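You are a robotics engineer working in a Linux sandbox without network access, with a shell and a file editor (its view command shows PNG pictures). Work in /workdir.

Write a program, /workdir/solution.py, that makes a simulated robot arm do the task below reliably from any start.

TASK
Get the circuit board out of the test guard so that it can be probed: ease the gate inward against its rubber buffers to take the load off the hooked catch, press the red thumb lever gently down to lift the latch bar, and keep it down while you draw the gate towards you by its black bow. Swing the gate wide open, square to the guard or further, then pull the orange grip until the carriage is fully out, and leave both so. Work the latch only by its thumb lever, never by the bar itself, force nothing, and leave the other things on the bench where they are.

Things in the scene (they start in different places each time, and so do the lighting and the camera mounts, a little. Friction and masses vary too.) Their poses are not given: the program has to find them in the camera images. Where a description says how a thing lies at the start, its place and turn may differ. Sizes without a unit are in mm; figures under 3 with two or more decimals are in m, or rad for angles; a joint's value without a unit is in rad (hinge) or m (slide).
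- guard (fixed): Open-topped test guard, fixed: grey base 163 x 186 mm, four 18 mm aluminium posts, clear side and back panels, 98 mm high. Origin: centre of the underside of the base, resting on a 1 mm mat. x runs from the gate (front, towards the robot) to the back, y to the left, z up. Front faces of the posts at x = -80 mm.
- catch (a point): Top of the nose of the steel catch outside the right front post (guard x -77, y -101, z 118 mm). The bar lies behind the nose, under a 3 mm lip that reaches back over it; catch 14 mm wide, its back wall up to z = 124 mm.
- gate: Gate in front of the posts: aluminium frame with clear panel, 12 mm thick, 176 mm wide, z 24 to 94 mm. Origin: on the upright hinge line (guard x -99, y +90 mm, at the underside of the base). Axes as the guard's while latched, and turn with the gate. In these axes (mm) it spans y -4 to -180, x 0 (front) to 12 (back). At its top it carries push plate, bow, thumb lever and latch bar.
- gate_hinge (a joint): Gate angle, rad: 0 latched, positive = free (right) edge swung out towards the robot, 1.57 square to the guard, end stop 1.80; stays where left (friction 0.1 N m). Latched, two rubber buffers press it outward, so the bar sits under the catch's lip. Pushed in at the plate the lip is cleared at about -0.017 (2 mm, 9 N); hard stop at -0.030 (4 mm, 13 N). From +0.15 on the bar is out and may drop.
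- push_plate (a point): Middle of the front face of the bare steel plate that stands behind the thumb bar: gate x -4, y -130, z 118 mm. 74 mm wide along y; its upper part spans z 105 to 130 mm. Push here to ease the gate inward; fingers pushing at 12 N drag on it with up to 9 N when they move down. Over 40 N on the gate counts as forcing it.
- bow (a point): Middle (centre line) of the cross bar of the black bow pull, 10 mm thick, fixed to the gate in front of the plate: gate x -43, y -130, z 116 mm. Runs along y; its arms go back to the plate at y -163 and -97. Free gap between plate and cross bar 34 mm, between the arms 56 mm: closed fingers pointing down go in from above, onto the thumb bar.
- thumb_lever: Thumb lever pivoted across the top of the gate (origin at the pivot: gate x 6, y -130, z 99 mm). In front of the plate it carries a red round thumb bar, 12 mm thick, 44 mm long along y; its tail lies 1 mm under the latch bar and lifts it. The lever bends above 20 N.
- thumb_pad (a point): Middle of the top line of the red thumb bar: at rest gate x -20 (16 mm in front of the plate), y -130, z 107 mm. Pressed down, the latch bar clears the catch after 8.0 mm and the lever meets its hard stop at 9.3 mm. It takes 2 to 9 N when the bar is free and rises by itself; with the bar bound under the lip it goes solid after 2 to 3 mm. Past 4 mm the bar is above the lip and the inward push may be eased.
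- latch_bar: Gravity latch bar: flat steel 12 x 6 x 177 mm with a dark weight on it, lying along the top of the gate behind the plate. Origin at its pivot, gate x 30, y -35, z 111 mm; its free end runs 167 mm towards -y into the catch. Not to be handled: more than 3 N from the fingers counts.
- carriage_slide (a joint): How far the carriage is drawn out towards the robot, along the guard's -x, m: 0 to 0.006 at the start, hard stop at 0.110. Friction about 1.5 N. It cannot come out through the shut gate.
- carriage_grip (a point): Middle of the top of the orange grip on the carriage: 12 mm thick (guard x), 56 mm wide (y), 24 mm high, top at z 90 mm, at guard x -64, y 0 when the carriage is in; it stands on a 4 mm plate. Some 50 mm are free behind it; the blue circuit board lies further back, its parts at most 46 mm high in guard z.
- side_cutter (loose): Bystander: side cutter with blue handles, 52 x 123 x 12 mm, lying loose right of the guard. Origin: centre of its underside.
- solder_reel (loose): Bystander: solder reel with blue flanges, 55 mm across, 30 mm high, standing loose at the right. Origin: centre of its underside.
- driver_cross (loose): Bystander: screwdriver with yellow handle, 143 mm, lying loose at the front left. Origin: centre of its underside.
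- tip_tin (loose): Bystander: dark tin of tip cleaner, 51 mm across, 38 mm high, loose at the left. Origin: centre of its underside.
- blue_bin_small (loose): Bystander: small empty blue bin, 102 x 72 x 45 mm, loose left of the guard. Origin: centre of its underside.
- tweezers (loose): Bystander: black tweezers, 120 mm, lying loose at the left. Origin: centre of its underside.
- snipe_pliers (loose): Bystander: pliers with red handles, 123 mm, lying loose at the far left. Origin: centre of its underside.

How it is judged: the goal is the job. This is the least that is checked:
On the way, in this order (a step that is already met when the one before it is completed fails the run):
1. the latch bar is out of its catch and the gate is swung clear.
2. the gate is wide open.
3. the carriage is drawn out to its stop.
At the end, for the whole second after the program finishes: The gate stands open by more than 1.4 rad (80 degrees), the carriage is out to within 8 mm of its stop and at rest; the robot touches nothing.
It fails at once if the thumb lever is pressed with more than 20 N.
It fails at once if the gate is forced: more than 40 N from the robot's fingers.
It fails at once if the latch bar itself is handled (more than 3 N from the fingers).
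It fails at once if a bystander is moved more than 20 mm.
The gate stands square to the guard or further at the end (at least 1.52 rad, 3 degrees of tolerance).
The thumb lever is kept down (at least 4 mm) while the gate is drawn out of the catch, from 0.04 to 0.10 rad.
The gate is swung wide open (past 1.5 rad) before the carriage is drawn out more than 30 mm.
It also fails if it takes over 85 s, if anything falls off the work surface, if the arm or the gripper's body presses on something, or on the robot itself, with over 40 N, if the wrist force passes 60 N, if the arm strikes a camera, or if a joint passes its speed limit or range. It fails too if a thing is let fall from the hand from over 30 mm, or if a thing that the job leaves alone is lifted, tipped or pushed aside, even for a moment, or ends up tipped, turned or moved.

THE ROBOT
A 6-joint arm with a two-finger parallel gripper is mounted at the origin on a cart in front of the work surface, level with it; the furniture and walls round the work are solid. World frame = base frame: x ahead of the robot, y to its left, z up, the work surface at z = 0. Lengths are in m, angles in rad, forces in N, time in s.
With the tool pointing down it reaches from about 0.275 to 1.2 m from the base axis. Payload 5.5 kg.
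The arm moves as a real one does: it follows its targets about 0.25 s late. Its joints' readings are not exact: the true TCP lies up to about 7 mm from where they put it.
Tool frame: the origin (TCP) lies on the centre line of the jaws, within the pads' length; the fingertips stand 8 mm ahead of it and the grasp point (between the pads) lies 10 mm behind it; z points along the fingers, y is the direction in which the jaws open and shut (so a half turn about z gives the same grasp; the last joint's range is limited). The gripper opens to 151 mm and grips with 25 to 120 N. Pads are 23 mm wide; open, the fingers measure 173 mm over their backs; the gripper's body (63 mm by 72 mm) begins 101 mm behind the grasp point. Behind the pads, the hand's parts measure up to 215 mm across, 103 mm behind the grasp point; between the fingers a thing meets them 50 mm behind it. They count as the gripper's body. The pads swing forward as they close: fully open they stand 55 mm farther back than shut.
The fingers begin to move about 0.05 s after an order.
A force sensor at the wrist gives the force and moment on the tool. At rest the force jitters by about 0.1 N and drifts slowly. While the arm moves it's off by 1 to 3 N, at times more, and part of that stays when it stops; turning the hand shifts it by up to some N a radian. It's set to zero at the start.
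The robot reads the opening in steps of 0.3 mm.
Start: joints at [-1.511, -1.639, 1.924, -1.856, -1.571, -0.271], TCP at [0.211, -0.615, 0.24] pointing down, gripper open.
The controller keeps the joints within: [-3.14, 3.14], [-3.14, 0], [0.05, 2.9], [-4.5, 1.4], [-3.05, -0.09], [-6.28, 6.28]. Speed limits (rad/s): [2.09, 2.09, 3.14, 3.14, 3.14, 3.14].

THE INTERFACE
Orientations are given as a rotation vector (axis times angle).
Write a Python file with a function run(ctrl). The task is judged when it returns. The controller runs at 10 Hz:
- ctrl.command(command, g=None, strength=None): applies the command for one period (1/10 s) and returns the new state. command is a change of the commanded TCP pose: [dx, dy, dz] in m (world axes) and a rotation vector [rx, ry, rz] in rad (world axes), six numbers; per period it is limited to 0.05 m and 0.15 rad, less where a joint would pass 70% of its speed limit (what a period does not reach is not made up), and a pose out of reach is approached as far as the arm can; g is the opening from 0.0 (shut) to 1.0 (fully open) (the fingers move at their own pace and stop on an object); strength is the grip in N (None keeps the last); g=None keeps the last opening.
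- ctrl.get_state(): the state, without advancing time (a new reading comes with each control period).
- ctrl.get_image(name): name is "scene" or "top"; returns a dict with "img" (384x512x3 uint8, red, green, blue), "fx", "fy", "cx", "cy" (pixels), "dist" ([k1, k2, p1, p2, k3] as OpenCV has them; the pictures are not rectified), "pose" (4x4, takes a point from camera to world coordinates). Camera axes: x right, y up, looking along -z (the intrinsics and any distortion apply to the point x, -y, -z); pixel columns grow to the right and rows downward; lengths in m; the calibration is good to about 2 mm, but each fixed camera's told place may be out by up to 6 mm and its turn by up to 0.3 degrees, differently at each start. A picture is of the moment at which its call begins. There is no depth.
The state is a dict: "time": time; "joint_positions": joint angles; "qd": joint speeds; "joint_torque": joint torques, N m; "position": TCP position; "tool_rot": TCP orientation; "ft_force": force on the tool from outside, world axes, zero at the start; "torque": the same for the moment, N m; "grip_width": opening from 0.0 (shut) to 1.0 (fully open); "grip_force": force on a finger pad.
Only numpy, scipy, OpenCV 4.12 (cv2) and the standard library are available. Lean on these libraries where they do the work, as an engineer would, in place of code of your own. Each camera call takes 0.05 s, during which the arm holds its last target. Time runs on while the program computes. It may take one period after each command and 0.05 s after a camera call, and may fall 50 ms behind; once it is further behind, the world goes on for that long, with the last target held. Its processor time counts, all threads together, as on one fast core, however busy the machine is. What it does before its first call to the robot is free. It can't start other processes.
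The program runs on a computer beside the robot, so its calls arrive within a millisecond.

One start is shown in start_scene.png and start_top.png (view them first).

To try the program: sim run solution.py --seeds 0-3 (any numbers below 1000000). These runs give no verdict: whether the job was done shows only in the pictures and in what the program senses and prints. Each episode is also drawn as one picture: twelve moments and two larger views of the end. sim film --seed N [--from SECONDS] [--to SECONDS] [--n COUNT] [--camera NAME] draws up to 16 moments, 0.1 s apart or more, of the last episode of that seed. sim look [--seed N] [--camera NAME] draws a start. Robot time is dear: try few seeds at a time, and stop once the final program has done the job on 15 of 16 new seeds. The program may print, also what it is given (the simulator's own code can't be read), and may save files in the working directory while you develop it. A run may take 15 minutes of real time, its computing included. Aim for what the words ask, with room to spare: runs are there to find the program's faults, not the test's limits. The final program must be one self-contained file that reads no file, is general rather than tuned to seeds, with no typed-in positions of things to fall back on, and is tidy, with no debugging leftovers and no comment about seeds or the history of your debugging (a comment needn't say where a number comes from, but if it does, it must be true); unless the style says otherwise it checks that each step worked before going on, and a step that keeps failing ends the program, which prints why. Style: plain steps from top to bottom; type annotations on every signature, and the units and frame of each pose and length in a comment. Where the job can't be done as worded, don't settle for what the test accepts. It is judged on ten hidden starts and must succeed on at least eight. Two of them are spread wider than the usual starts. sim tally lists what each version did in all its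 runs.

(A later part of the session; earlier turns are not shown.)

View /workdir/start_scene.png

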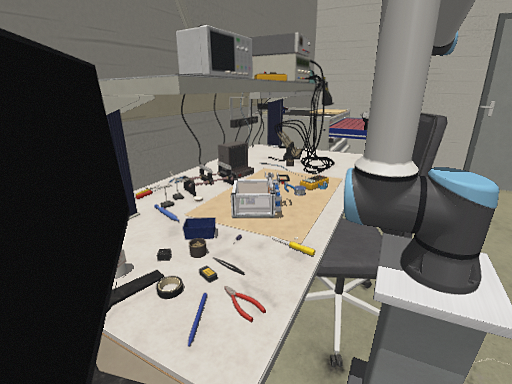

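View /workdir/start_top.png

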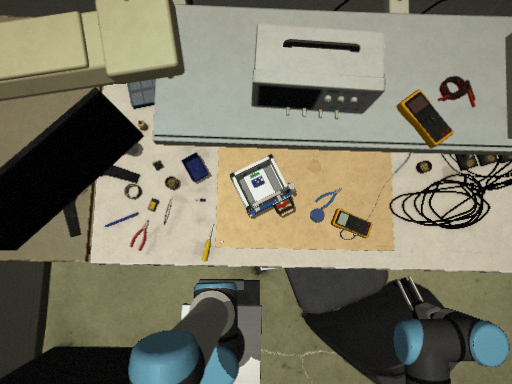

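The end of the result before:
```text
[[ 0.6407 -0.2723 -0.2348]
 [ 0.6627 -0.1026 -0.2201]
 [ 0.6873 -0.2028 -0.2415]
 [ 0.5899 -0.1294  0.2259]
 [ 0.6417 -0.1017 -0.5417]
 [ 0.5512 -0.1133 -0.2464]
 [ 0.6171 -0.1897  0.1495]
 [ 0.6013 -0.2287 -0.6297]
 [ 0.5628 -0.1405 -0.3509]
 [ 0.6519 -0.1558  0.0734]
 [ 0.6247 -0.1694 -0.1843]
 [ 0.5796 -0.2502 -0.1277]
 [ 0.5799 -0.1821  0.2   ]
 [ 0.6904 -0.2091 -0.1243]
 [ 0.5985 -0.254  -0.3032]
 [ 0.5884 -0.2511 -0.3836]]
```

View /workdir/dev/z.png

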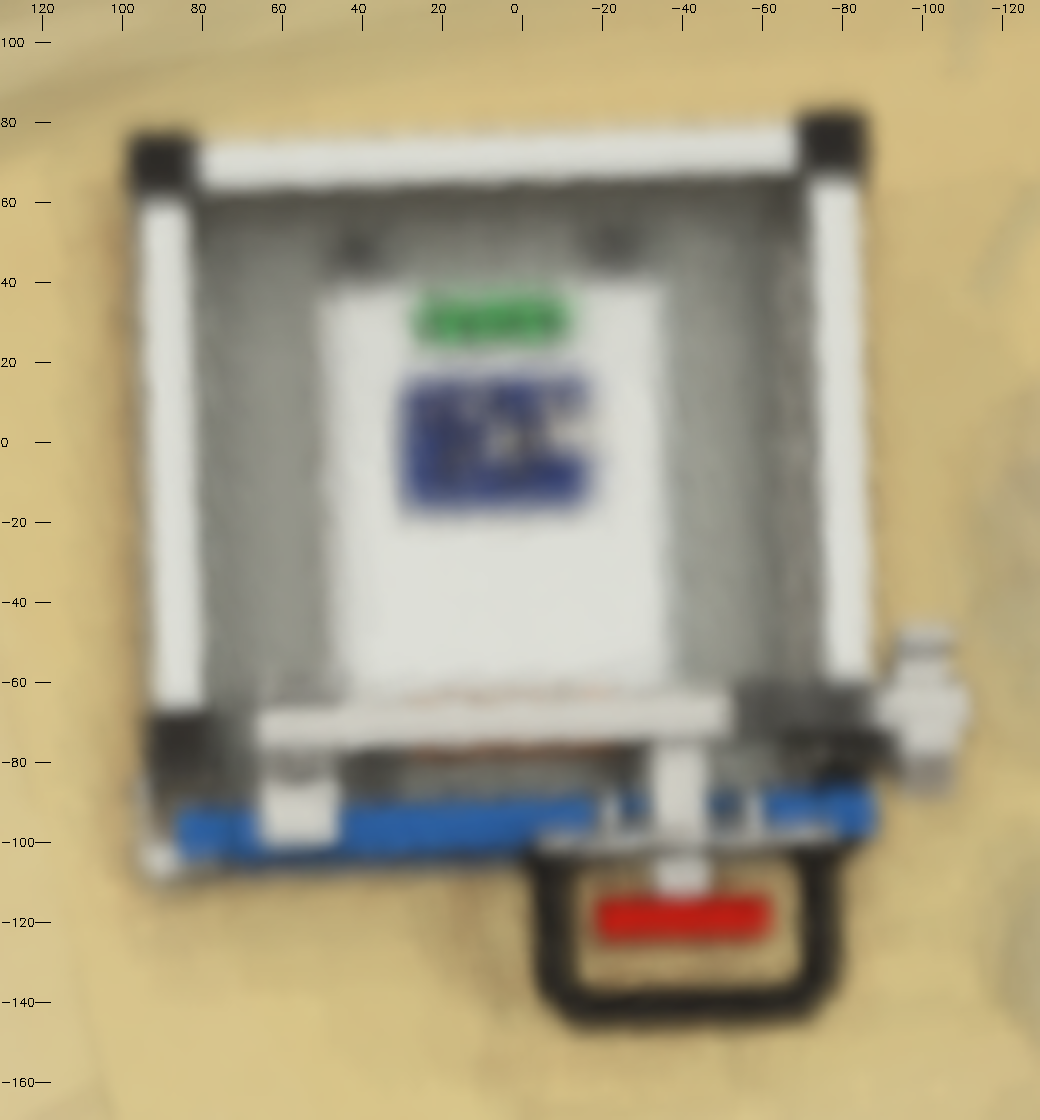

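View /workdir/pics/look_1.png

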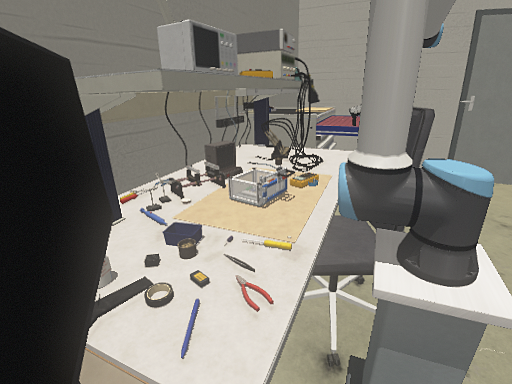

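```bash
cd /workdir; cat > dev/vis.py <<'E'
import cv2
import numpy as np
from scipy import ndimage, optimize
from scipy.spatial.transform import Rotation
MM=1e-3
MAT_Z=1*MM
MAT, GREY, WHITE = (205, 180, 125), (120, 122, 115), (220, 220, 215)
BLACK, BLUE, RED = (40, 40, 38), (42, 95, 165), (190, 28, 22)
# The shut guard seen from above, painted in this order.
# (x from, x to, y from, y to, z) in mm, guard frame, and the colour.
GUARD_PATCHES = [
    ((-88, 78, -90, 90, 98), GREY),      # inside
    ((-71, 72, 77, 90, 98), WHITE),      # left rail
    ((-71, 72, -90, -77, 98), WHITE),    # right rail
    ((65, 78, -84, 84, 98), WHITE),      # back rail
    ((63, 81, 75, 93, 98), BLACK),       # post caps
    ((63, 81, -93, -75, 98), BLACK),
    ((-80, -62, 75, 93, 98), BLACK),
    ((-80, -62, -93, -75, 98), BLACK),
    ((-99, -87, -90, 86, 94), BLUE),     # top of the gate
    ((-75, -63, -52, 63, 114), WHITE),   # latch bar
    ((-99, -82, 44, 64, 105), WHITE),    # its bracket
    ((-113, -75, -46, -34, 104), WHITE), # thumb lever
    ((-125, -113, -62, -18, 103), RED),  # thumb bar
    ((-147, -137, -74, -6, 117), BLACK), # bow
    ((-143, -103, -78, -68, 117), BLACK),
    ((-143, -103, -12, -2, 117), BLACK),
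]
def rz(a): return Rotation.from_euler('z',a).as_matrix()
def project(shot, points):
    to_cam = np.linalg.inv(shot["pose"])
    cam = (points @ to_cam[:3, :3].T + to_cam[:3, 3]) * [1, -1, -1]
    k = np.array([[shot["fx"], 0, shot["cx"]], [0, shot["fy"], shot["cy"]], [0, 0, 1]])
    return cv2.projectPoints(cam, np.zeros(3), np.zeros(3), k, np.asarray(shot["dist"], float))[0].reshape(-1, 2)
def back_project(shot, pixel, z):
    k = np.array([[shot["fx"], 0, shot["cx"]], [0, shot["fy"], shot["cy"]], [0, 0, 1]])
    x, y = cv2.undistortPoints(np.array([[pixel]], float), k, np.asarray(shot["dist"], float)).ravel()
    eye, ray = shot["pose"][:3, 3], shot["pose"][:3, :3] @ [x, -y, -1]
    return eye + ray * (z - eye[2]) / ray[2]
def guard_template():
    x, y = np.mgrid[-160:95, -105:105] + 0.5
    colour = np.full(x.shape + (3,), MAT, float)
    z = np.zeros(x.shape)
    for (x0, x1, y0, y1, top), paint in GUARD_PATCHES:
        inside = (x > x0) & (x < x1) & (y > y0) & (y < y1)
        colour[inside], z[inside] = paint, top
    gap, nearest = ndimage.distance_transform_edt(z == 0, return_indices=True)
    used = (gap < 6) & ~((x > -58) & (x < 59) & (abs(y) < 71))
    used &= (np.indices(x.shape) % 2 == 0).all(axis=0)
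    points = np.stack([x, y, z[tuple(nearest)]], axis=-1)[used] * MM
    return points, ndimage.gaussian_filter(colour, (2, 2, 0))[used]
def opp(c):
    f=np.stack([c.mean(1),c[:,0]-c[:,1],c[:,1]-c[:,2]],1); f=f-f.mean(0); return f/(f.std(0)+1e-6)
def find(shot,tm):
    points,colours=tm; want=opp(colours); img=shot['img'].astype(np.float32)
    def score(p,step=1):
        uv=project(shot,points[::step]@rz(p[2]).T+[p[0],p[1],MAT_Z]).astype(np.float32)
        seen=cv2.remap(img,uv[None],None,cv2.INTER_LINEAR)[0]
        return float(np.mean(opp(seen)*want[::step]))
    r,g,b=img.transpose(2,0,1)
    n,_,st,ce=cv2.connectedComponentsWithStats(((r>1.8*g)&(r>1.8*b)&(r>60)).astype(np.uint8))
    cand=[]
    for k in range(1,n):
        if 10<=st[k,4]<=90:
            p=back_project(shot,ce[k],.104)
            for a in np.radians(np.arange(-90,91,4)):
                q=p-rz(a)@[-.119,-.04,0]; cand.append((q[0],q[1],a))
    sc=[score(c,9) for c in cand]
    p0=np.array(cand[np.argmax(sc)])
    res=optimize.minimize(lambda p:-score(p),p0,method='Nelder-Mead',options=dict(initial_simplex=p0+np.vstack([np.zeros(3),np.diag([.003,.003,.03])]),xatol=2e-4,fatol=1e-4))
    other=max([s for s,c in zip(sc,cand) if np.hypot(*(np.array(c[:2])-p0[:2]))>.05],default=0)
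    return res.x,-res.fun,other,len(cand)
if __name__=='__main__':
    import pickle,time,avg
    tm=guard_template(); print(len(tm[0])); P=np.load('dev/poses.npy'); out=[];ps=[]
    for i in range(16):
        s=pickle.load(open(f'dev/s{i}.pkl','rb'))[1]['top']; t=time.time(); p,sc,o,n=find(s,tm); ps.append(p)
        print(i,p.round(4),round(sc,2),round(o,2),n,round(time.time()-t,2),((p-P[i])*[1e3,1e3,57.3]).round(2))
    np.save('dev/poses2.npy',ps)
    xs=np.arange(.11,-.17,-.001);ys=np.arange(.13,-.13,-.001)
    A=np.mean([avg.rect(pickle.load(open(f'dev/s{i}.pkl','rb'))[1]['top'],p,.099,xs,ys) for i,p in enumerate(ps)],0)
    o=cv2.resize(A[...,::-1].astype(np.uint8),None,fx=4,fy=4,interpolation=cv2.INTER_CUBIC)
    for (x0,x1,y0,y1,z),c in GUARD_PATCHES: cv2.rectangle(o,((130-y0)*4+2,(110-x0)*4+2),((130-y1)*4+2,(110-x1)*4+2),(0,255,0))
    cv2.imwrite('dev/z.png',o)
E
python3 dev/vis.py
```

View /workdir/dev/z.png

```text
5802
0 [ 0.6397 -0.268  -0.1989] 0.83 0.34 322 0.5 [-0.99  4.3   2.06]
1 [ 0.6623 -0.0981 -0.1869] 0.81 0.38 368 0.49 [-0.41  4.54  1.9 ]
2 [ 0.6868 -0.1991 -0.2101] 0.8 0.4 322 0.44 [-0.53  3.7   1.8 ]
3 [ 0.587  -0.1256  0.2651] 0.87 0.37 276 0.37 [-2.95  3.83  2.24]
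4 [ 0.642  -0.0982 -0.5058] 0.86 0.41 276 0.34 [0.34 3.48 2.06]
5 [ 0.5508 -0.1086 -0.209 ] 0.87 0.42 276 0.41 [-0.41  4.74  2.14]
6 [ 0.6146 -0.1853  0.1856] 0.85 0.41 230 0.36 [-2.47  4.38  2.07]
7 [ 0.6023 -0.2243 -0.5944] 0.86 0.34 230 0.38 [0.92 4.42 2.02]
8 [ 0.5625 -0.1365 -0.3128] 0.86 0.41 276 0.41 [-0.31  3.98  2.18]
9 [ 0.6501 -0.1516  0.1072] 0.84 0.41 276 0.46 [-1.83  4.27  1.93]
10 [ 0.6238 -0.1647 -0.1465] 0.86 0.39 322 0.46 [-0.83  4.69  2.17]
11 [ 0.5786 -0.2458 -0.0893] 0.85 0.3 322 0.44 [-1.    4.36  2.2 ]
12 [ 0.5772 -0.1777  0.2374] 0.88 0.37 322 0.44 [-2.71  4.36  2.15]
13 [ 0.6897 -0.2048 -0.0934] 0.83 0.36 368 0.44 [-0.62  4.29  1.77]
14 [ 0.5985 -0.2495 -0.2693] 0.83 0.36 368 0.53 [-0.04  4.58  1.95]
15 [ 0.5887 -0.2464 -0.3496] 0.84 0.37 276 0.48 [0.26 4.64 1.94]
```

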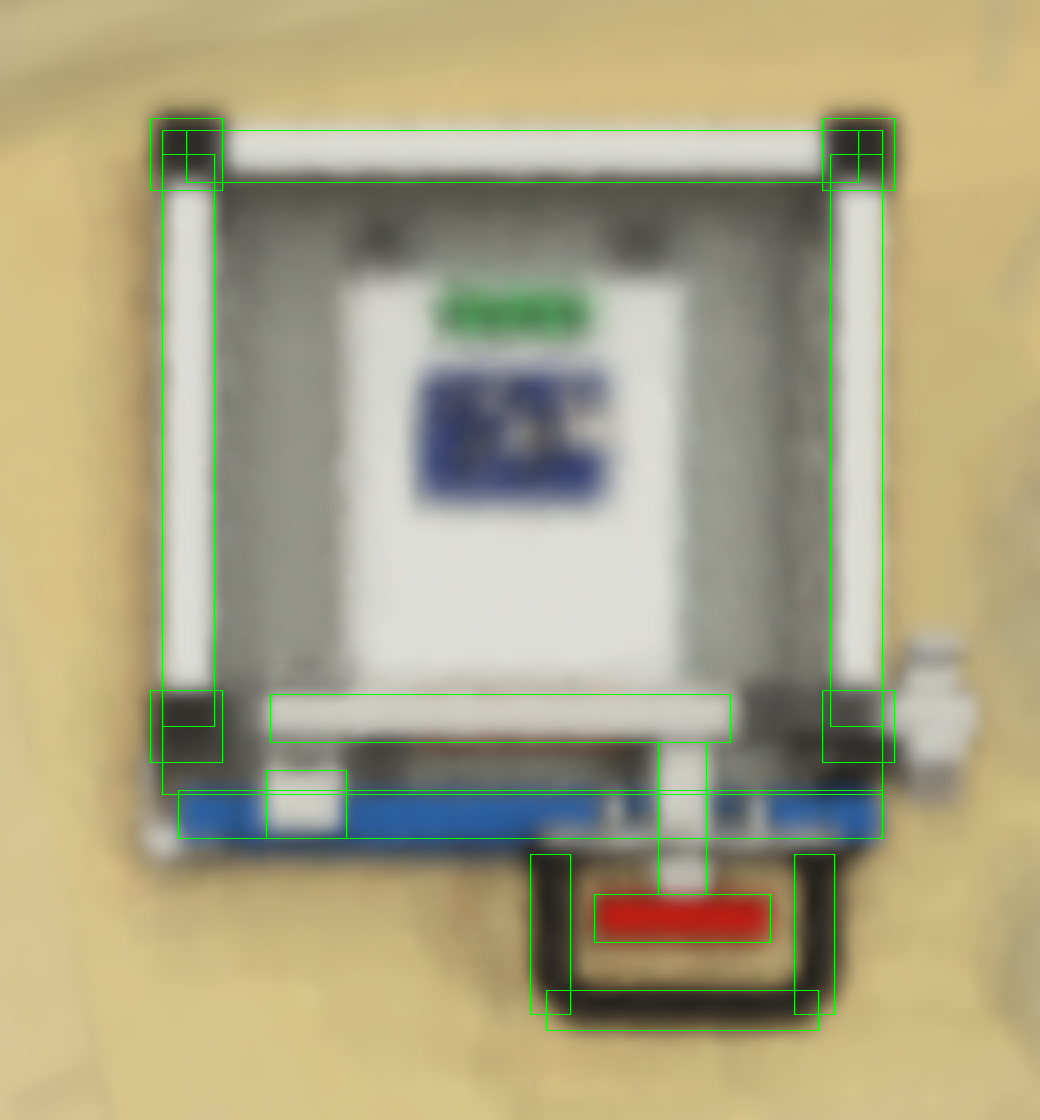

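```bash
cd /workdir; sed -i 's/(65, 78, -84, 84, 98)/(67, 80, -84, 84, 98)/; s/(63, 81,/(65, 83,/; s/(-88, 78,/(-88, 80,/' dev/vis.py
python3 - <<'E'
src=open('dev/vis.py').read().split("if __name__")[0]
open('dev/e1.py','w').write(src+'''
import pickle
def run(ctrl):
    tm=guard_template()
    p,sc,_,_=find(ctrl.get_image('top'),tm); print(p,sc)
    R=rz(p[2]); H=np.array([p[0],p[1],MAT_Z])+R@[-.099,.09,0]
    s=ctrl.get_state(); st=dict(c=s['position'].copy(),r=Rotation.from_rotvec(s['tool_rot']),s=s); log=[]
    def step(c,r=None,g=None):
        r=st['r'] if r is None else r
        s=ctrl.command(np.r_[c-st['c'],(r*st['r'].inv()).as_rotvec()],g,40); st.update(c=c.copy(),r=r,s=s)
        log.append(np.r_[s['time'],(c-H)@R*1e3,(s['position']-H)@R*1e3,s['ft_force']@R,s['grip_width']]); return s
    def move(loc,T,r=None,g=None):
        c0=st['c'].copy(); r0=st['r']; r=r0 if r is None else r; c1=H+R@np.array(loc)*1e-3; n=int(T*10)
        for i in range(1,n+1):
            u=.5-.5*np.cos(np.pi*i/n); step(c0+u*(c1-c0),Rotation.from_rotvec(u*(r*r0.inv()).as_rotvec())*r0,g)
    def hold(n):
        for i in range(n): step(st['c'])
    def touch(d,v,mx,th=2.):
        d=R@np.array(d,float); hold(6); f0=st['s']['ft_force'].copy()
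        for i in range(int(mx/v*10)):
            s=step(st['c']+d*v*1e-4)
            if (f0-s['ft_force'])@d>th: break
        q=(s['position']-H)@R*1e3
        step(s['position'].copy()); hold(5); print('touch',q); return q
    down=Rotation.from_euler('z',p[2])*Rotation.from_rotvec([np.pi,0,0])
    move([-85,-130,180],3,down,0.); move([-85,-130,112],1.2)
    q=touch([1,0,0],8,50); dx=q[0]+59.5
    move([-70+dx,-130,140],1); move([-43+dx,-130,140],1)
    q=touch([0,0,-1],3,22); dz=q[2]-129
    move([-43+dx,-130,140+dz],.6); move([-30+dx,-60,140+dz],1); move([-30+dx,-60,116+dz],.8)
    for n in ('scene','top'): cv2.imwrite(f'/workdir/dev/{n}.png',ctrl.get_image(n)['img'][...,::-1])
    q=touch([0,-1,0],5,45)
    move([-30+dx,-60,116+dz],.8)
    np.save('/workdir/dev/log.npy',log)
''')
E
sim run dev/e1.py --seeds 3; python3 -c "
import numpy as np; np.set_printoptions(precision=2,suppress=True,linewidth=150,threshold=100000); print(np.load('dev/log.npy'))"
```

```text
seed 3: ran (24.82 s, 0.17 s of it while the program computed)
  peaks (forces smoothed over 0.04 s; joint_speed as a share of its limit): {'wrist_N': 10.8, 'joint_speed': 0.18}
  printed:
    [ 0.58658859 -0.12573166  0.26491451] 0.8862608658000637
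    touch [ -57.60585278 -130.01290512  111.93422449]
    touch [ -41.07411182 -130.07747876  133.63749476]
    touch [-28.11482872 -79.01109184 120.57000911]
seed 3 drawn, picture: /workdir/pics/film_19_3.png
1 run
[[   0.32 -390.58 -462.76  238.85 -391.37 -463.66  239.04   -0.19    0.14   -0.07    0.97]
 [   0.42 -388.07 -460.03  238.36 -391.06 -463.3   238.94   -0.19    0.16   -0.31    0.89]
 [   0.52 -383.92 -455.51  237.56 -389.98 -462.1   238.74   -0.89   -1.12   -0.12    0.79]
 [   0.62 -378.17 -449.25  236.46 -387.67 -459.59  238.28   -0.87   -0.72    0.32    0.66]
 [   0.72 -370.89 -441.33  235.06 -383.93 -455.58  237.57   -0.51    0.05   -0.81    0.53]
 [   0.82 -362.16 -431.81  233.37 -378.73 -449.95  236.61    0.07    0.35   -1.48    0.43]
 [   0.92 -352.06 -420.82  231.43 -372.   -442.71  235.34   -0.36    0.55   -1.15    0.32]
 [   1.02 -340.72 -408.48  229.25 -363.8  -433.85  233.76   -0.07    0.36   -0.8     0.21]
 [   1.12 -328.26 -394.9   226.85 -354.25 -423.63  232.06    1.07   -0.35   -1.54    0.11]
 [   1.22 -314.81 -380.26  224.26 -343.4  -411.94  230.01   -1.07   -0.69   -1.06    0.01]
 [   1.32 -300.52 -364.7   221.5  -331.4  -399.06  227.79   -0.51   -0.39    0.16    0.  ]
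 [   1.42 -285.55 -348.4   218.62 -318.35 -385.02  225.31    0.43   -0.89   -0.29    0.  ]
 [   1.52 -270.06 -331.53  215.64 -304.43 -370.03  222.66   -1.6    -1.21   -1.37    0.  ]
 [   1.62 -254.22 -314.28  212.59 -289.77 -354.23  219.9    -0.86   -0.2     0.96    0.  ]
 [   1.72 -238.21 -296.84  209.5  -274.56 -337.83  216.98    1.02   -1.19    1.53    0.  ]
 [   1.82 -222.19 -279.4   206.42 -258.94 -320.97  214.01    0.01   -0.75   -0.7     0.  ]
 [   1.92 -206.35 -262.15  203.37 -243.11 -303.83  210.94    0.15   -1.72   -2.06    0.  ]
 [   2.02 -190.86 -245.28  200.39 -227.23 -286.63  207.87   -0.5     1.49    0.6     0.  ]
 [   2.12 -175.89 -228.98  197.5  -211.5  -269.55  204.81   -1.71   -0.22    0.64    0.  ]
 [   2.22 -161.6  -213.42  194.75 -196.07 -252.74  201.82   -0.07   -0.15    0.27    0.  ]
 [   2.32 -148.15 -198.77  192.16 -181.11 -236.43  198.88    1.     -1.17   -1.05    0.  ]
 [   2.42 -135.69 -185.2   189.76 -166.8  -220.74  196.05   -0.91   -0.65    2.24    0.  ]
 [   2.52 -124.35 -172.85  187.58 -153.3  -205.91  193.42   -1.4     0.1     0.05    0.  ]
 [   2.62 -114.26 -161.86  185.63 -140.74 -192.05  190.94   -0.28    0.41   -1.96    0.  ]
 [   2.72 -105.53 -152.35  183.95 -129.21 -179.33  188.69    0.86    0.15   -1.17    0.  ]
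 [   2.82  -98.25 -144.42  182.55 -118.89 -167.93  186.68    0.16    0.07   -0.71    0.  ]
 [   2.92  -92.5  -138.17  181.44 -109.89 -157.87  184.86   -0.45    0.36   -1.5     0.  ]
 [   3.02  -88.35 -133.65  180.64 -102.28 -149.39  183.38   -0.27   -0.37   -0.85   -0.  ]
 [   3.12  -85.84 -130.91  180.16  -96.12 -142.52  182.2    -1.06    0.64   -0.65   -0.  ]
 [   3.22  -85.   -130.    180.    -91.5  -137.33  181.28   -0.23   -0.93   -0.09   -0.  ]
 [   3.32  -85.   -130.    178.84  -88.44 -133.9   180.64    0.02   -0.75   -0.21   -0.  ]
 [   3.42  -85.   -130.    175.44  -86.68 -131.95  179.89   -0.55    0.07   -0.25    0.  ]
 [   3.52  -85.   -130.    170.04  -85.79 -130.99  178.23   -0.31   -0.06    0.07    0.  ]
 [   3.62  -85.   -130.    163.    -85.34 -130.55  175.13   -0.29   -0.09   -0.31    0.  ]
 [   3.72  -85.   -130.    154.8   -85.12 -130.33  170.34   -0.37   -0.39    0.03    0.  ]
 [   3.82  -85.   -130.    146.    -85.01 -130.24  164.15    0.96    0.06    0.31    0.  ]
 [   3.92  -85.   -130.    137.2   -84.96 -130.21  156.79    0.66    0.46    0.53    0.  ]
 [   4.02  -85.   -130.    129.    -84.93 -130.21  148.72    0.46   -1.01   -0.26   -0.  ]
 [   4.12  -85.   -130.    121.96  -84.93 -130.18  140.48    0.03   -0.66   -0.08    0.  ]
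 [   4.22  -85.   -130.    116.56  -84.93 -130.13  132.63    1.09   -0.43   -0.32    0.  ]
 [   4.32  -85.   -130.    113.16  -84.96 -130.1   125.7    -0.05   -0.31   -0.66    0.  ]
 [   4.42  -85.   -130.    112.    -85.   -130.01  120.13   -0.36    0.21   -0.51   -0.  ]
 [   4.52  -85.   -130.    112.    -85.02 -129.99  116.39   -0.6     0.29   -0.64    0.  ]
 [   4.62  -85.   -130.    112.    -85.02 -129.95  114.16   -0.35   -0.09   -0.46    0.  ]
 [   4.72  -85.   -130.    112.    -85.02 -129.98  113.03   -0.38    0.33   -0.45   -0.  ]
 [   4.82  -85.   -130.    112.    -85.02 -129.99  112.48   -0.49    0.39   -0.28    0.  ]
 [   4.92  -85.   -130.    112.    -85.02 -129.99  112.21   -0.55    0.35   -0.32    0.  ]
 [   5.02  -85.   -130.    112.    -85.   -130.    112.11   -0.53    0.25   -0.31    0.  ]
 [   5.12  -84.2  -130.    112.    -84.98 -129.99  112.03   -0.38    0.1    -0.21   -0.  ]
 [   5.22  -83.4  -130.    112.    -84.72 -130.01  112.03   -0.6     0.14   -0.45    0.  ]
 [   5.32  -82.6  -130.    112.    -84.22 -129.99  112.02   -0.33    0.03   -0.25    0.  ]
 [   5.42  -81.8  -130.    112.    -83.57 -130.01  112.01   -0.37    0.17   -0.31   -0.  ]
 [   5.52  -81.   -130.    112.    -82.84 -129.98  111.99   -0.27    0.18   -0.54   -0.  ]
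 [   5.62  -80.2  -130.    112.    -82.08 -130.01  112.02    0.01   -0.04   -0.6     0.  ]
 [   5.72  -79.4  -130.    112.    -81.31 -129.99  111.99   -0.04    0.23   -0.07    0.  ]
 [   5.82  -78.6  -130.    112.    -80.52 -130.    112.      0.29   -0.31   -0.37    0.  ]
 [   5.92  -77.8  -130.    112.    -79.71 -130.    112.01   -0.46    0.13   -0.68    0.  ]
 [   6.02  -77.   -130.    112.    -78.9  -129.99  112.01   -0.16   -0.03   -0.77    0.  ]
 [   6.12  -76.2  -130.    112.    -78.1  -130.01  112.     -0.09   -0.07   -0.38    0.  ]
 [   6.22  -75.4  -130.    112.    -77.3  -130.01  112.02   -0.52    0.15   -0.28    0.  ]
 [   6.32  -74.6  -130.    112.    -76.52 -129.99  111.99   -0.22    0.14   -0.29    0.  ]
 [   6.42  -73.8  -130.    112.    -75.72 -130.    112.     -0.      0.13   -0.44    0.  ]
 [   6.52  -73.   -130.    112.    -74.92 -130.    112.     -0.52    0.01   -0.24    0.  ]
 [   6.62  -72.2  -130.    112.    -74.1  -130.    112.02   -0.      0.31    0.23    0.  ]
 [   6.72  -71.4  -130.    112.    -73.33 -130.01  112.     -0.25    0.3    -0.05    0.  ]
 [   6.82  -70.6  -130.    112.    -72.52 -129.99  111.98   -0.44   -0.02   -0.03    0.  ]
 [   6.92  -69.8  -130.    112.    -71.72 -130.    112.01   -0.16   -0.03   -0.21    0.  ]
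 [   7.02  -69.   -130.    112.    -70.92 -130.    112.01   -0.44   -0.22   -0.07    0.  ]
 [   7.12  -68.2  -130.    112.    -70.11 -129.99  112.01   -0.31   -0.18   -0.45    0.  ]
 [   7.22  -67.4  -130.    112.    -69.32 -130.01  112.01   -0.35   -0.34   -0.56    0.  ]
 [   7.32  -66.6  -130.    112.    -68.51 -130.01  112.02   -0.68   -0.22   -0.5    -0.  ]
 [   7.42  -65.8  -130.    112.    -67.71 -129.99  111.99   -0.58   -0.08   -0.64    0.  ]
 [   7.52  -65.   -130.    112.    -66.91 -130.01  112.01   -0.3    -0.28   -0.97    0.  ]
 [   7.62  -64.2  -130.    112.    -66.09 -129.99  112.01   -0.5    -0.35   -0.55   -0.  ]
 [   7.72  -63.4  -130.    112.    -65.3  -130.01  112.02   -0.5    -0.45   -0.36    0.  ]
 [   7.82  -62.6  -130.    112.    -64.51 -129.99  112.     -0.5    -0.41   -0.28    0.  ]
 [   7.92  -61.8  -130.    112.    -63.7  -130.01  112.02   -0.51   -0.24   -0.37    0.  ]
 [   8.02  -61.   -130.    112.    -62.91 -130.    112.01   -0.54   -0.17   -0.2     0.  ]
 [   8.12  -60.2  -130.    112.    -62.12 -129.99  112.     -0.43   -0.52   -0.22    0.  ]
 [   8.22  -59.4  -130.    112.    -61.32 -129.99  112.     -0.73   -0.24   -0.76    0.  ]
 [   8.32  -58.6  -130.    112.    -60.52 -130.    111.99   -0.5    -0.48   -0.48    0.  ]
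 [   8.42  -57.8  -130.    112.    -59.71 -129.99  111.99   -0.51   -0.58   -0.66    0.  ]
 [   8.52  -57.   -130.    112.    -58.93 -130.    112.     -0.18   -0.33   -0.58    0.  ]
 [   8.62  -56.2  -130.    112.    -58.12 -130.01  112.01   -0.43    0.01   -0.83    0.  ]
 [   8.72  -55.4  -130.    112.    -57.61 -130.01  111.93   -7.08    0.16    1.58    0.  ]
 [   8.82  -57.61 -130.01  111.93  -57.11 -130.12  111.95   -7.77   -0.91    1.55    0.  ]
 [   8.92  -57.61 -130.01  111.93  -57.21 -130.18  111.95   -6.21   -0.96    1.28    0.  ]
 [   9.02  -57.61 -130.01  111.93  -57.44 -130.13  111.95   -5.05   -0.58    1.05    0.  ]
 [   9.12  -57.61 -130.01  111.93  -57.63 -130.11  111.94   -4.43   -0.19    1.11    0.  ]
 [   9.22  -57.61 -130.01  111.93  -57.73 -130.09  111.94   -4.4     0.24    1.23    0.  ]
 [   9.32  -57.61 -130.01  111.93  -57.79 -130.07  111.94   -4.17    0.1     1.19    0.  ]
 [   9.42  -57.86 -130.01  112.62  -57.82 -130.05  111.95   -3.77    0.16    0.74    0.  ]
 [   9.52  -58.61 -130.01  114.61  -57.93 -130.    112.13   -1.82   -0.6    -2.07    0.  ]
 [   9.62  -59.77 -130.01  117.72  -58.13 -129.94  113.03   -0.39   -0.02   -0.55    0.  ]
 [   9.72  -61.23 -130.01  121.63  -58.72 -129.96  114.83   -0.23   -0.28   -0.61   -0.  ]
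 [   9.82  -62.86 -130.01  125.97  -59.72 -129.99  117.47    0.15   -0.02   -0.6     0.  ]
 [   9.92  -64.48 -130.    130.3   -60.97 -130.01  120.88   -0.11   -0.11   -0.37    0.  ]
 [  10.02  -65.94 -130.    134.22  -62.4  -130.04  124.71   -0.19    0.43   -0.89    0.  ]
 [  10.12  -67.1  -130.    137.32  -63.85 -130.06  128.67   -0.46    0.37   -0.69   -0.  ]
 [  10.22  -67.85 -130.    139.31  -65.2  -130.07  132.36   -0.37   -0.42   -0.57    0.  ]
 [  10.32  -68.11 -130.    140.    -66.34 -130.06  135.39   -0.78   -0.83   -0.48    0.  ]
 [  10.42  -67.45 -130.    140.    -67.11 -130.07  137.53   -1.03   -0.19   -1.09    0.  ]
 [  10.52  -65.53 -130.    140.    -67.31 -130.03  138.78   -0.95    0.11   -0.42    0.  ]
 [  10.62  -62.54 -130.    140.    -66.72 -130.04  139.43   -0.94   -0.25   -0.86    0.  ]
 [  10.72  -58.78 -130.    140.    -65.16 -130.02  139.74   -0.27   -0.26   -1.17   -0.  ]
 [  10.82  -54.61 -130.    140.    -62.69 -130.02  139.89   -0.56    0.26   -0.24    0.  ]
 [  10.92  -50.43 -130.    140.    -59.47 -130.01  139.94   -0.82   -0.45   -0.18   -0.  ]
 [  11.02  -46.67 -130.    140.    -55.8  -130.03  140.     -0.23   -0.31   -0.37    0.  ]
 [  11.12  -43.68 -130.    140.    -52.03 -130.05  140.02    0.1     0.01   -0.95    0.  ]
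 [  11.22  -41.77 -130.    140.    -48.51 -130.03  140.02   -0.4    -0.18    0.16    0.  ]
 [  11.32  -41.11 -130.    140.    -45.59 -130.01  140.04   -0.83   -0.09   -1.03   -0.  ]
 [  11.42  -41.11 -130.    140.    -43.53 -130.01  140.02   -0.21   -0.21   -0.59    0.  ]
 [  11.52  -41.11 -130.    140.    -42.33 -130.02  140.01   -0.37    0.13   -0.94    0.  ]
 [  11.62  -41.11 -130.    140.    -41.71 -130.02  139.99   -0.46   -0.04   -0.7    -0.  ]
 [  11.72  -41.11 -130.    140.    -41.4  -129.99  140.     -0.6     0.21   -0.8    -0.  ]
 [  11.82  -41.11 -130.    140.    -41.25 -129.99  139.99   -0.72   -0.04   -0.93    0.  ]
 [  11.92  -41.11 -130.    140.    -41.17 -130.01  140.01   -0.47   -0.01   -0.8     0.  ]
 [  12.02  -41.11 -130.    139.7   -41.12 -130.01  140.02   -0.64    0.01   -0.78    0.  ]
 [  12.12  -41.11 -130.    139.4   -41.11 -130.02  139.91   -0.51    0.1    -0.65    0.  ]
 [  12.22  -41.11 -130.    139.1   -41.11 -130.    139.71   -0.74   -0.02   -0.71    0.  ]
 [  12.32  -41.11 -130.    138.8   -41.11 -129.99  139.47   -0.5     0.03   -0.78    0.  ]
 [  12.42  -41.11 -130.    138.5   -41.11 -129.99  139.19   -0.37   -0.02   -0.65    0.  ]
 [  12.52  -41.11 -130.    138.2   -41.11 -129.99  138.89   -0.53   -0.18   -0.75   -0.  ]
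 [  12.62  -41.11 -130.    137.9   -41.1  -129.99  138.63   -0.27    0.02   -0.76   -0.  ]
 [  12.72  -41.11 -130.    137.6   -41.12 -130.01  138.32   -0.47    0.19   -0.68    0.  ]
 [  12.82  -41.11 -130.    137.3   -41.1  -130.    138.02   -0.61    0.03   -0.74    0.  ]
 [  12.92  -41.11 -130.    137.    -41.11 -129.99  137.7    -0.18    0.13   -0.67    0.  ]
 [  13.02  -41.11 -130.    136.7   -41.1  -130.    137.41   -0.37    0.11   -0.65    0.  ]
 [  13.12  -41.11 -130.    136.4   -41.1  -130.    137.12   -0.67    0.14   -0.78   -0.  ]
 [  13.22  -41.11 -130.    136.1   -41.12 -129.99  136.82   -0.62   -0.     -0.6     0.  ]
 [  13.32  -41.11 -130.    135.8   -41.1  -130.03  136.54   -0.68   -0.08   -0.48    0.  ]
 [  13.42  -41.11 -130.    135.5   -41.13 -130.01  136.22   -0.54    0.01   -0.73    0.  ]
 [  13.52  -41.11 -130.    135.2   -41.1  -130.01  135.93   -0.43   -0.08   -0.78    0.  ]
 [  13.62  -41.11 -130.    134.9   -41.11 -129.99  135.62   -0.38   -0.07   -0.97    0.  ]
 [  13.72  -41.11 -130.    134.6   -41.12 -129.99  135.31   -0.39    0.06   -0.71    0.  ]
 [  13.82  -41.11 -130.    134.3   -41.11 -129.99  135.02   -0.29   -0.15   -0.44    0.  ]
 [  13.92  -41.11 -130.    134.    -41.12 -129.99  134.71   -0.25    0.16   -0.58   -0.  ]
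 [  14.02  -41.11 -130.    133.7   -41.12 -129.98  134.41   -0.32    0.24   -0.36    0.  ]
 [  14.12  -41.11 -130.    133.4   -41.12 -129.99  134.11   -0.41    0.41   -0.49    0.  ]
 [  14.22  -41.11 -130.    133.1   -41.11 -129.98  133.81   -0.36    0.39   -0.26    0.  ]
 [  14.32  -41.11 -130.    132.8   -41.07 -130.08  133.64   -1.53    1.62    4.15    0.  ]
 [  14.42  -41.07 -130.08  133.64  -41.04 -130.17  133.56   -2.62    2.96    7.49    0.  ]
 [  14.52  -41.07 -130.08  133.64  -41.04 -130.16  133.61   -2.39    2.64    5.74    0.  ]
 [  14.62  -41.07 -130.08  133.64  -41.06 -130.13  133.65   -1.8     2.03    3.84    0.  ]
 [  14.72  -41.07 -130.08  133.64  -41.08 -130.12  133.69   -1.63    1.76    2.7     0.  ]
 [  14.82  -41.07 -130.08  133.64  -41.08 -130.1   133.7    -1.55    1.44    2.12    0.  ]
 [  14.92  -41.07 -130.08  133.64  -41.09 -130.08  133.7    -1.49    1.23    1.87    0.  ]
 [  15.02  -41.08 -130.07  134.37  -41.07 -130.08  133.74   -1.37    1.04    1.22    0.  ]
 [  15.12  -41.08 -130.06  136.39  -41.09 -130.05  133.95   -0.26    0.04   -0.62   -0.  ]
 [  15.22  -41.09 -130.04  139.14  -41.09 -130.03  134.82   -0.59    0.05   -0.42    0.  ]
 [  15.32  -41.1  -130.02  141.89  -41.1  -130.02  136.44   -0.67    0.28   -0.62    0.  ]
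 [  15.42  -41.1  -130.01  143.9   -41.09 -130.04  138.58    0.09    0.09   -0.67    0.  ]
 [  15.52  -41.11 -130.    144.64  -41.09 -130.05  140.8     0.31   -0.34   -0.73    0.  ]
 [  15.62  -40.79 -128.29  144.64  -41.06 -129.99  142.52    0.12   -0.04   -0.3     0.  ]
 [  15.72  -39.86 -123.32  144.64  -40.94 -129.34  143.59    0.38   -0.77   -0.48    0.  ]
 [  15.82  -38.43 -115.57  144.64  -40.53 -127.13  144.16   -0.43   -0.78   -0.53    0.  ]
 [  15.92  -36.61 -105.82  144.64  -39.71 -122.72  144.4    -0.55   -0.88   -0.78    0.  ]
 [  16.02  -34.61  -95.    144.64  -38.43 -116.11  144.55   -0.92   -1.52   -1.14    0.  ]
 [  16.12  -32.6   -84.18  144.64  -36.81 -107.66  144.63   -1.29    0.01   -1.25    0.  ]
 [  16.22  -30.79  -74.43  144.64  -34.99  -98.06  144.64    0.76   -0.92    0.44   -0.  ]
 [  16.32  -29.35  -66.68  144.64  -33.15  -88.24  144.67   -0.26   -0.86   -0.36   -0.  ]
 [  16.42  -28.42  -61.71  144.64  -31.46  -79.11  144.67   -2.13   -0.04    0.17   -0.  ]
 [  16.52  -28.11  -60.    144.64  -30.09  -71.54  144.68   -0.93    0.08   -0.51   -0.  ]
 [  16.62  -28.11  -60.    143.72  -29.15  -66.24  144.64   -0.29    0.64   -0.13   -0.  ]
 [  16.72  -28.11  -60.    141.12  -28.6   -63.14  144.32   -0.34   -0.49   -0.02    0.  ]
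 [  16.82  -28.11  -60.    137.23  -28.33  -61.55  143.16   -0.62   -0.25   -0.53    0.  ]
 [  16.92  -28.11  -60.    132.64  -28.19  -60.75  140.92   -0.49    0.85    0.     -0.  ]
 [  17.02  -28.11  -60.    128.05  -28.1   -60.39  137.69    0.07    0.02    0.06    0.  ]
 [  17.12  -28.11  -60.    124.15  -28.1   -60.18  133.78    0.26   -0.08    0.04    0.  ]
 [  17.22  -28.11  -60.    121.55  -28.1   -60.11  129.79    0.28   -0.04   -0.08    0.  ]
 [  17.32  -28.11  -60.    120.64  -28.11  -60.04  126.26   -0.2    -0.44   -0.88    0.  ]
 [  17.52  -28.11  -60.    120.64  -28.13  -59.96  122.13   -0.22    0.18   -0.9     0.  ]
 [  17.62  -28.11  -60.    120.64  -28.12  -59.97  121.37   -0.21    0.12   -0.37    0.  ]
 [  17.72  -28.11  -60.    120.64  -28.12  -59.98  120.98   -0.08    0.06   -0.18    0.  ]
 [  17.82  -28.11  -60.    120.64  -28.12  -59.97  120.79   -0.08    0.14   -0.28    0.  ]
 [  17.92  -28.11  -60.    120.64  -28.1   -59.99  120.72    0.02    0.13   -0.34    0.  ]
 [  18.02  -28.11  -60.    120.64  -28.11  -59.98  120.68   -0.16   -0.05   -0.26    0.  ]
 [  18.12  -28.11  -60.5   120.64  -28.11  -60.04  120.69   -0.2    -0.01   -0.29    0.  ]
 [  18.22  -28.11  -61.    120.64  -28.14  -60.2   120.65    0.17   -0.28   -0.17    0.  ]
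 [  18.32  -28.11  -61.5   120.64  -28.11  -60.47  120.64    0.3    -0.04   -0.02   -0.  ]
 [  18.42  -28.11  -62.    120.64  -28.11  -60.89  120.65   -0.09   -0.2    -0.15    0.  ]
 [  18.52  -28.11  -62.5   120.64  -28.11  -61.34  120.65    0.31   -0.64   -0.08    0.  ]
 [  18.62  -28.11  -63.    120.64  -28.11  -61.83  120.66    0.35   -0.17   -0.44    0.  ]
 [  18.72  -28.11  -63.5   120.64  -28.11  -62.31  120.64   -0.05   -0.04   -0.51    0.  ]
 [  18.82  -28.11  -64.    120.64  -28.11  -62.81  120.64    0.07   -0.08   -0.59   -0.  ]
 [  18.92  -28.11  -64.5   120.64  -28.12  -63.29  120.63    0.1    -0.05   -0.22    0.  ]
 [  19.02  -28.11  -65.    120.64  -28.1   -63.82  120.65   -0.06    0.11   -0.5     0.  ]
 [  19.12  -28.11  -65.5   120.64  -28.11  -64.3   120.64   -0.12    0.     -0.48   -0.  ]
 [  19.22  -28.11  -66.    120.64  -28.12  -64.77  120.62   -0.26   -0.1    -0.45   -0.  ]
 [  19.32  -28.11  -66.5   120.64  -28.12  -65.31  120.63   -0.1    -0.31   -0.31    0.  ]
 [  19.42  -28.11  -67.    120.64  -28.11  -65.82  120.65   -0.34   -0.42   -0.12    0.  ]
 [  19.52  -28.11  -67.5   120.64  -28.12  -66.31  120.64   -0.18   -0.37   -0.4    -0.  ]
 [  19.62  -28.11  -68.    120.64  -28.11  -66.79  120.64   -0.27   -0.29   -0.33    0.  ]
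 [  19.72  -28.11  -68.5   120.64  -28.12  -67.3   120.64   -0.08   -0.12   -0.27    0.  ]
 [  19.82  -28.11  -69.    120.64  -28.12  -67.82  120.65   -0.05   -0.47   -0.19    0.  ]
 [  19.92  -28.11  -69.5   120.64  -28.12  -68.3   120.63   -0.33   -0.02   -0.05    0.  ]
 [  20.02  -28.11  -70.    120.64  -28.12  -68.79  120.64   -0.05    0.31   -0.07    0.  ]
 [  20.12  -28.11  -70.5   120.64  -28.1   -69.32  120.65   -0.28   -0.04   -0.51    0.  ]
 [  20.22  -28.11  -71.    120.64  -28.11  -69.81  120.65   -0.33    0.19   -0.38    0.  ]
 [  20.32  -28.11  -71.5   120.64  -28.09  -70.31  120.65   -0.62    0.31   -0.54    0.  ]
 [  20.42  -28.11  -72.    120.64  -28.11  -70.8   120.65   -0.54    0.06   -0.64    0.  ]
 [  20.52  -28.11  -72.5   120.64  -28.11  -71.31  120.64   -0.5     0.14   -0.39   -0.  ]
 [  20.62  -28.11  -73.    120.64  -28.12  -71.82  120.63   -0.22    0.12   -0.58   -0.  ]
 [  20.72  -28.11  -73.5   120.64  -28.11  -72.31  120.66   -0.78    0.1    -0.45    0.  ]
 [  20.82  -28.11  -74.    120.64  -28.11  -72.8   120.65   -0.44    0.01   -0.41    0.  ]
 [  20.92  -28.11  -74.5   120.64  -28.11  -73.27  120.61   -0.17    0.14   -0.25    0.  ]
 [  21.02  -28.11  -75.    120.64  -28.1   -73.82  120.67   -0.28    0.37   -0.86    0.  ]
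 [  21.12  -28.11  -75.5   120.64  -28.1   -74.31  120.65   -0.21    0.14   -0.43    0.  ]
 [  21.22  -28.11  -76.    120.64  -28.11  -74.79  120.62   -0.17    0.17   -0.36    0.  ]
 [  21.32  -28.11  -76.5   120.64  -28.12  -75.29  120.62   -0.26    0.1    -0.43    0.  ]
 [  21.42  -28.11  -77.    120.64  -28.1   -75.81  120.65   -0.15   -0.1    -0.22    0.  ]
 [  21.52  -28.11  -77.5   120.64  -28.12  -76.31  120.64    0.13    0.07   -0.3     0.  ]
 [  21.62  -28.11  -78.    120.64  -28.12  -76.81  120.63   -0.4    -0.29   -0.48    0.  ]
 [  21.72  -28.11  -78.5   120.64  -28.1   -77.3   120.64   -0.13   -0.24    0.14    0.  ]
 [  21.82  -28.11  -79.    120.64  -28.11  -77.81  120.64   -0.08   -0.08    0.06    0.  ]
 [  21.92  -28.11  -79.5   120.64  -28.12  -78.31  120.64   -0.14   -0.     -0.2     0.  ]
 [  22.02  -28.11  -80.    120.64  -28.13  -78.73  120.61   -0.1     1.93    0.28   -0.  ]
 [  22.12  -28.11  -80.5   120.64  -28.11  -79.01  120.57   -0.64    5.34    3.31   -0.  ]
 [  22.22  -28.11  -79.01  120.57  -28.11  -79.17  120.5    -1.36    8.86    6.19   -0.  ]
 [  22.32  -28.11  -79.01  120.57  -28.07  -79.04  120.52   -0.99    7.54    5.54   -0.  ]
 [  22.42  -28.11  -79.01  120.57  -28.08  -78.95  120.52   -0.66    5.57    4.14   -0.  ]
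 [  22.52  -28.11  -79.01  120.57  -28.08  -78.86  120.54   -0.36    4.27    3.09   -0.  ]
 [  22.62  -28.11  -79.01  120.57  -28.08  -78.84  120.55   -0.22    3.68    2.68   -0.  ]
 [  22.72  -28.11  -79.01  120.57  -28.09  -78.8   120.53   -0.22    3.45    2.51   -0.  ]
 [  22.82  -28.11  -78.29  120.57  -28.08  -78.79  120.56   -0.28    3.02    2.21   -0.  ]
 [  22.92  -28.11  -76.23  120.58  -28.1   -78.58  120.57   -0.04    1.09    0.98   -0.  ]
 [  23.02  -28.11  -73.14  120.59  -28.1   -77.81  120.61    0.41   -0.51   -0.44   -0.  ]
 [  23.12  -28.11  -69.51  120.6   -28.12  -76.02  120.58    0.09   -0.16   -0.62    0.  ]
 [  23.22  -28.11  -65.87  120.62  -28.12  -73.47  120.59    0.34   -0.31   -0.16    0.  ]
 [  23.32  -28.11  -62.78  120.63  -28.09  -70.41  120.61    0.81   -0.65   -0.22    0.  ]
 [  23.42  -28.11  -60.72  120.63  -28.09  -67.24  120.63    0.16   -0.64   -0.78    0.  ]
 [  23.52  -28.11  -60.    120.64  -28.09  -64.46  120.65   -0.15   -0.15   -0.61    0.  ]]
```

View /workdir/pics/film_19_3.png

```bash
cd /workdir; python3 -c "
import cv2,numpy as np
a=cv2.imread('dev/scene.png')[80:260,190:370];b=cv2.imread('dev/top.png')[120:300,190:370]
cv2.imwrite('dev/z.png',np.hstack([cv2.resize(x,None,fx=5,fy=5,interpolation=cv2.INTER_CUBIC) for x in (a,b)]))"
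```

View /workdir/dev/z.png

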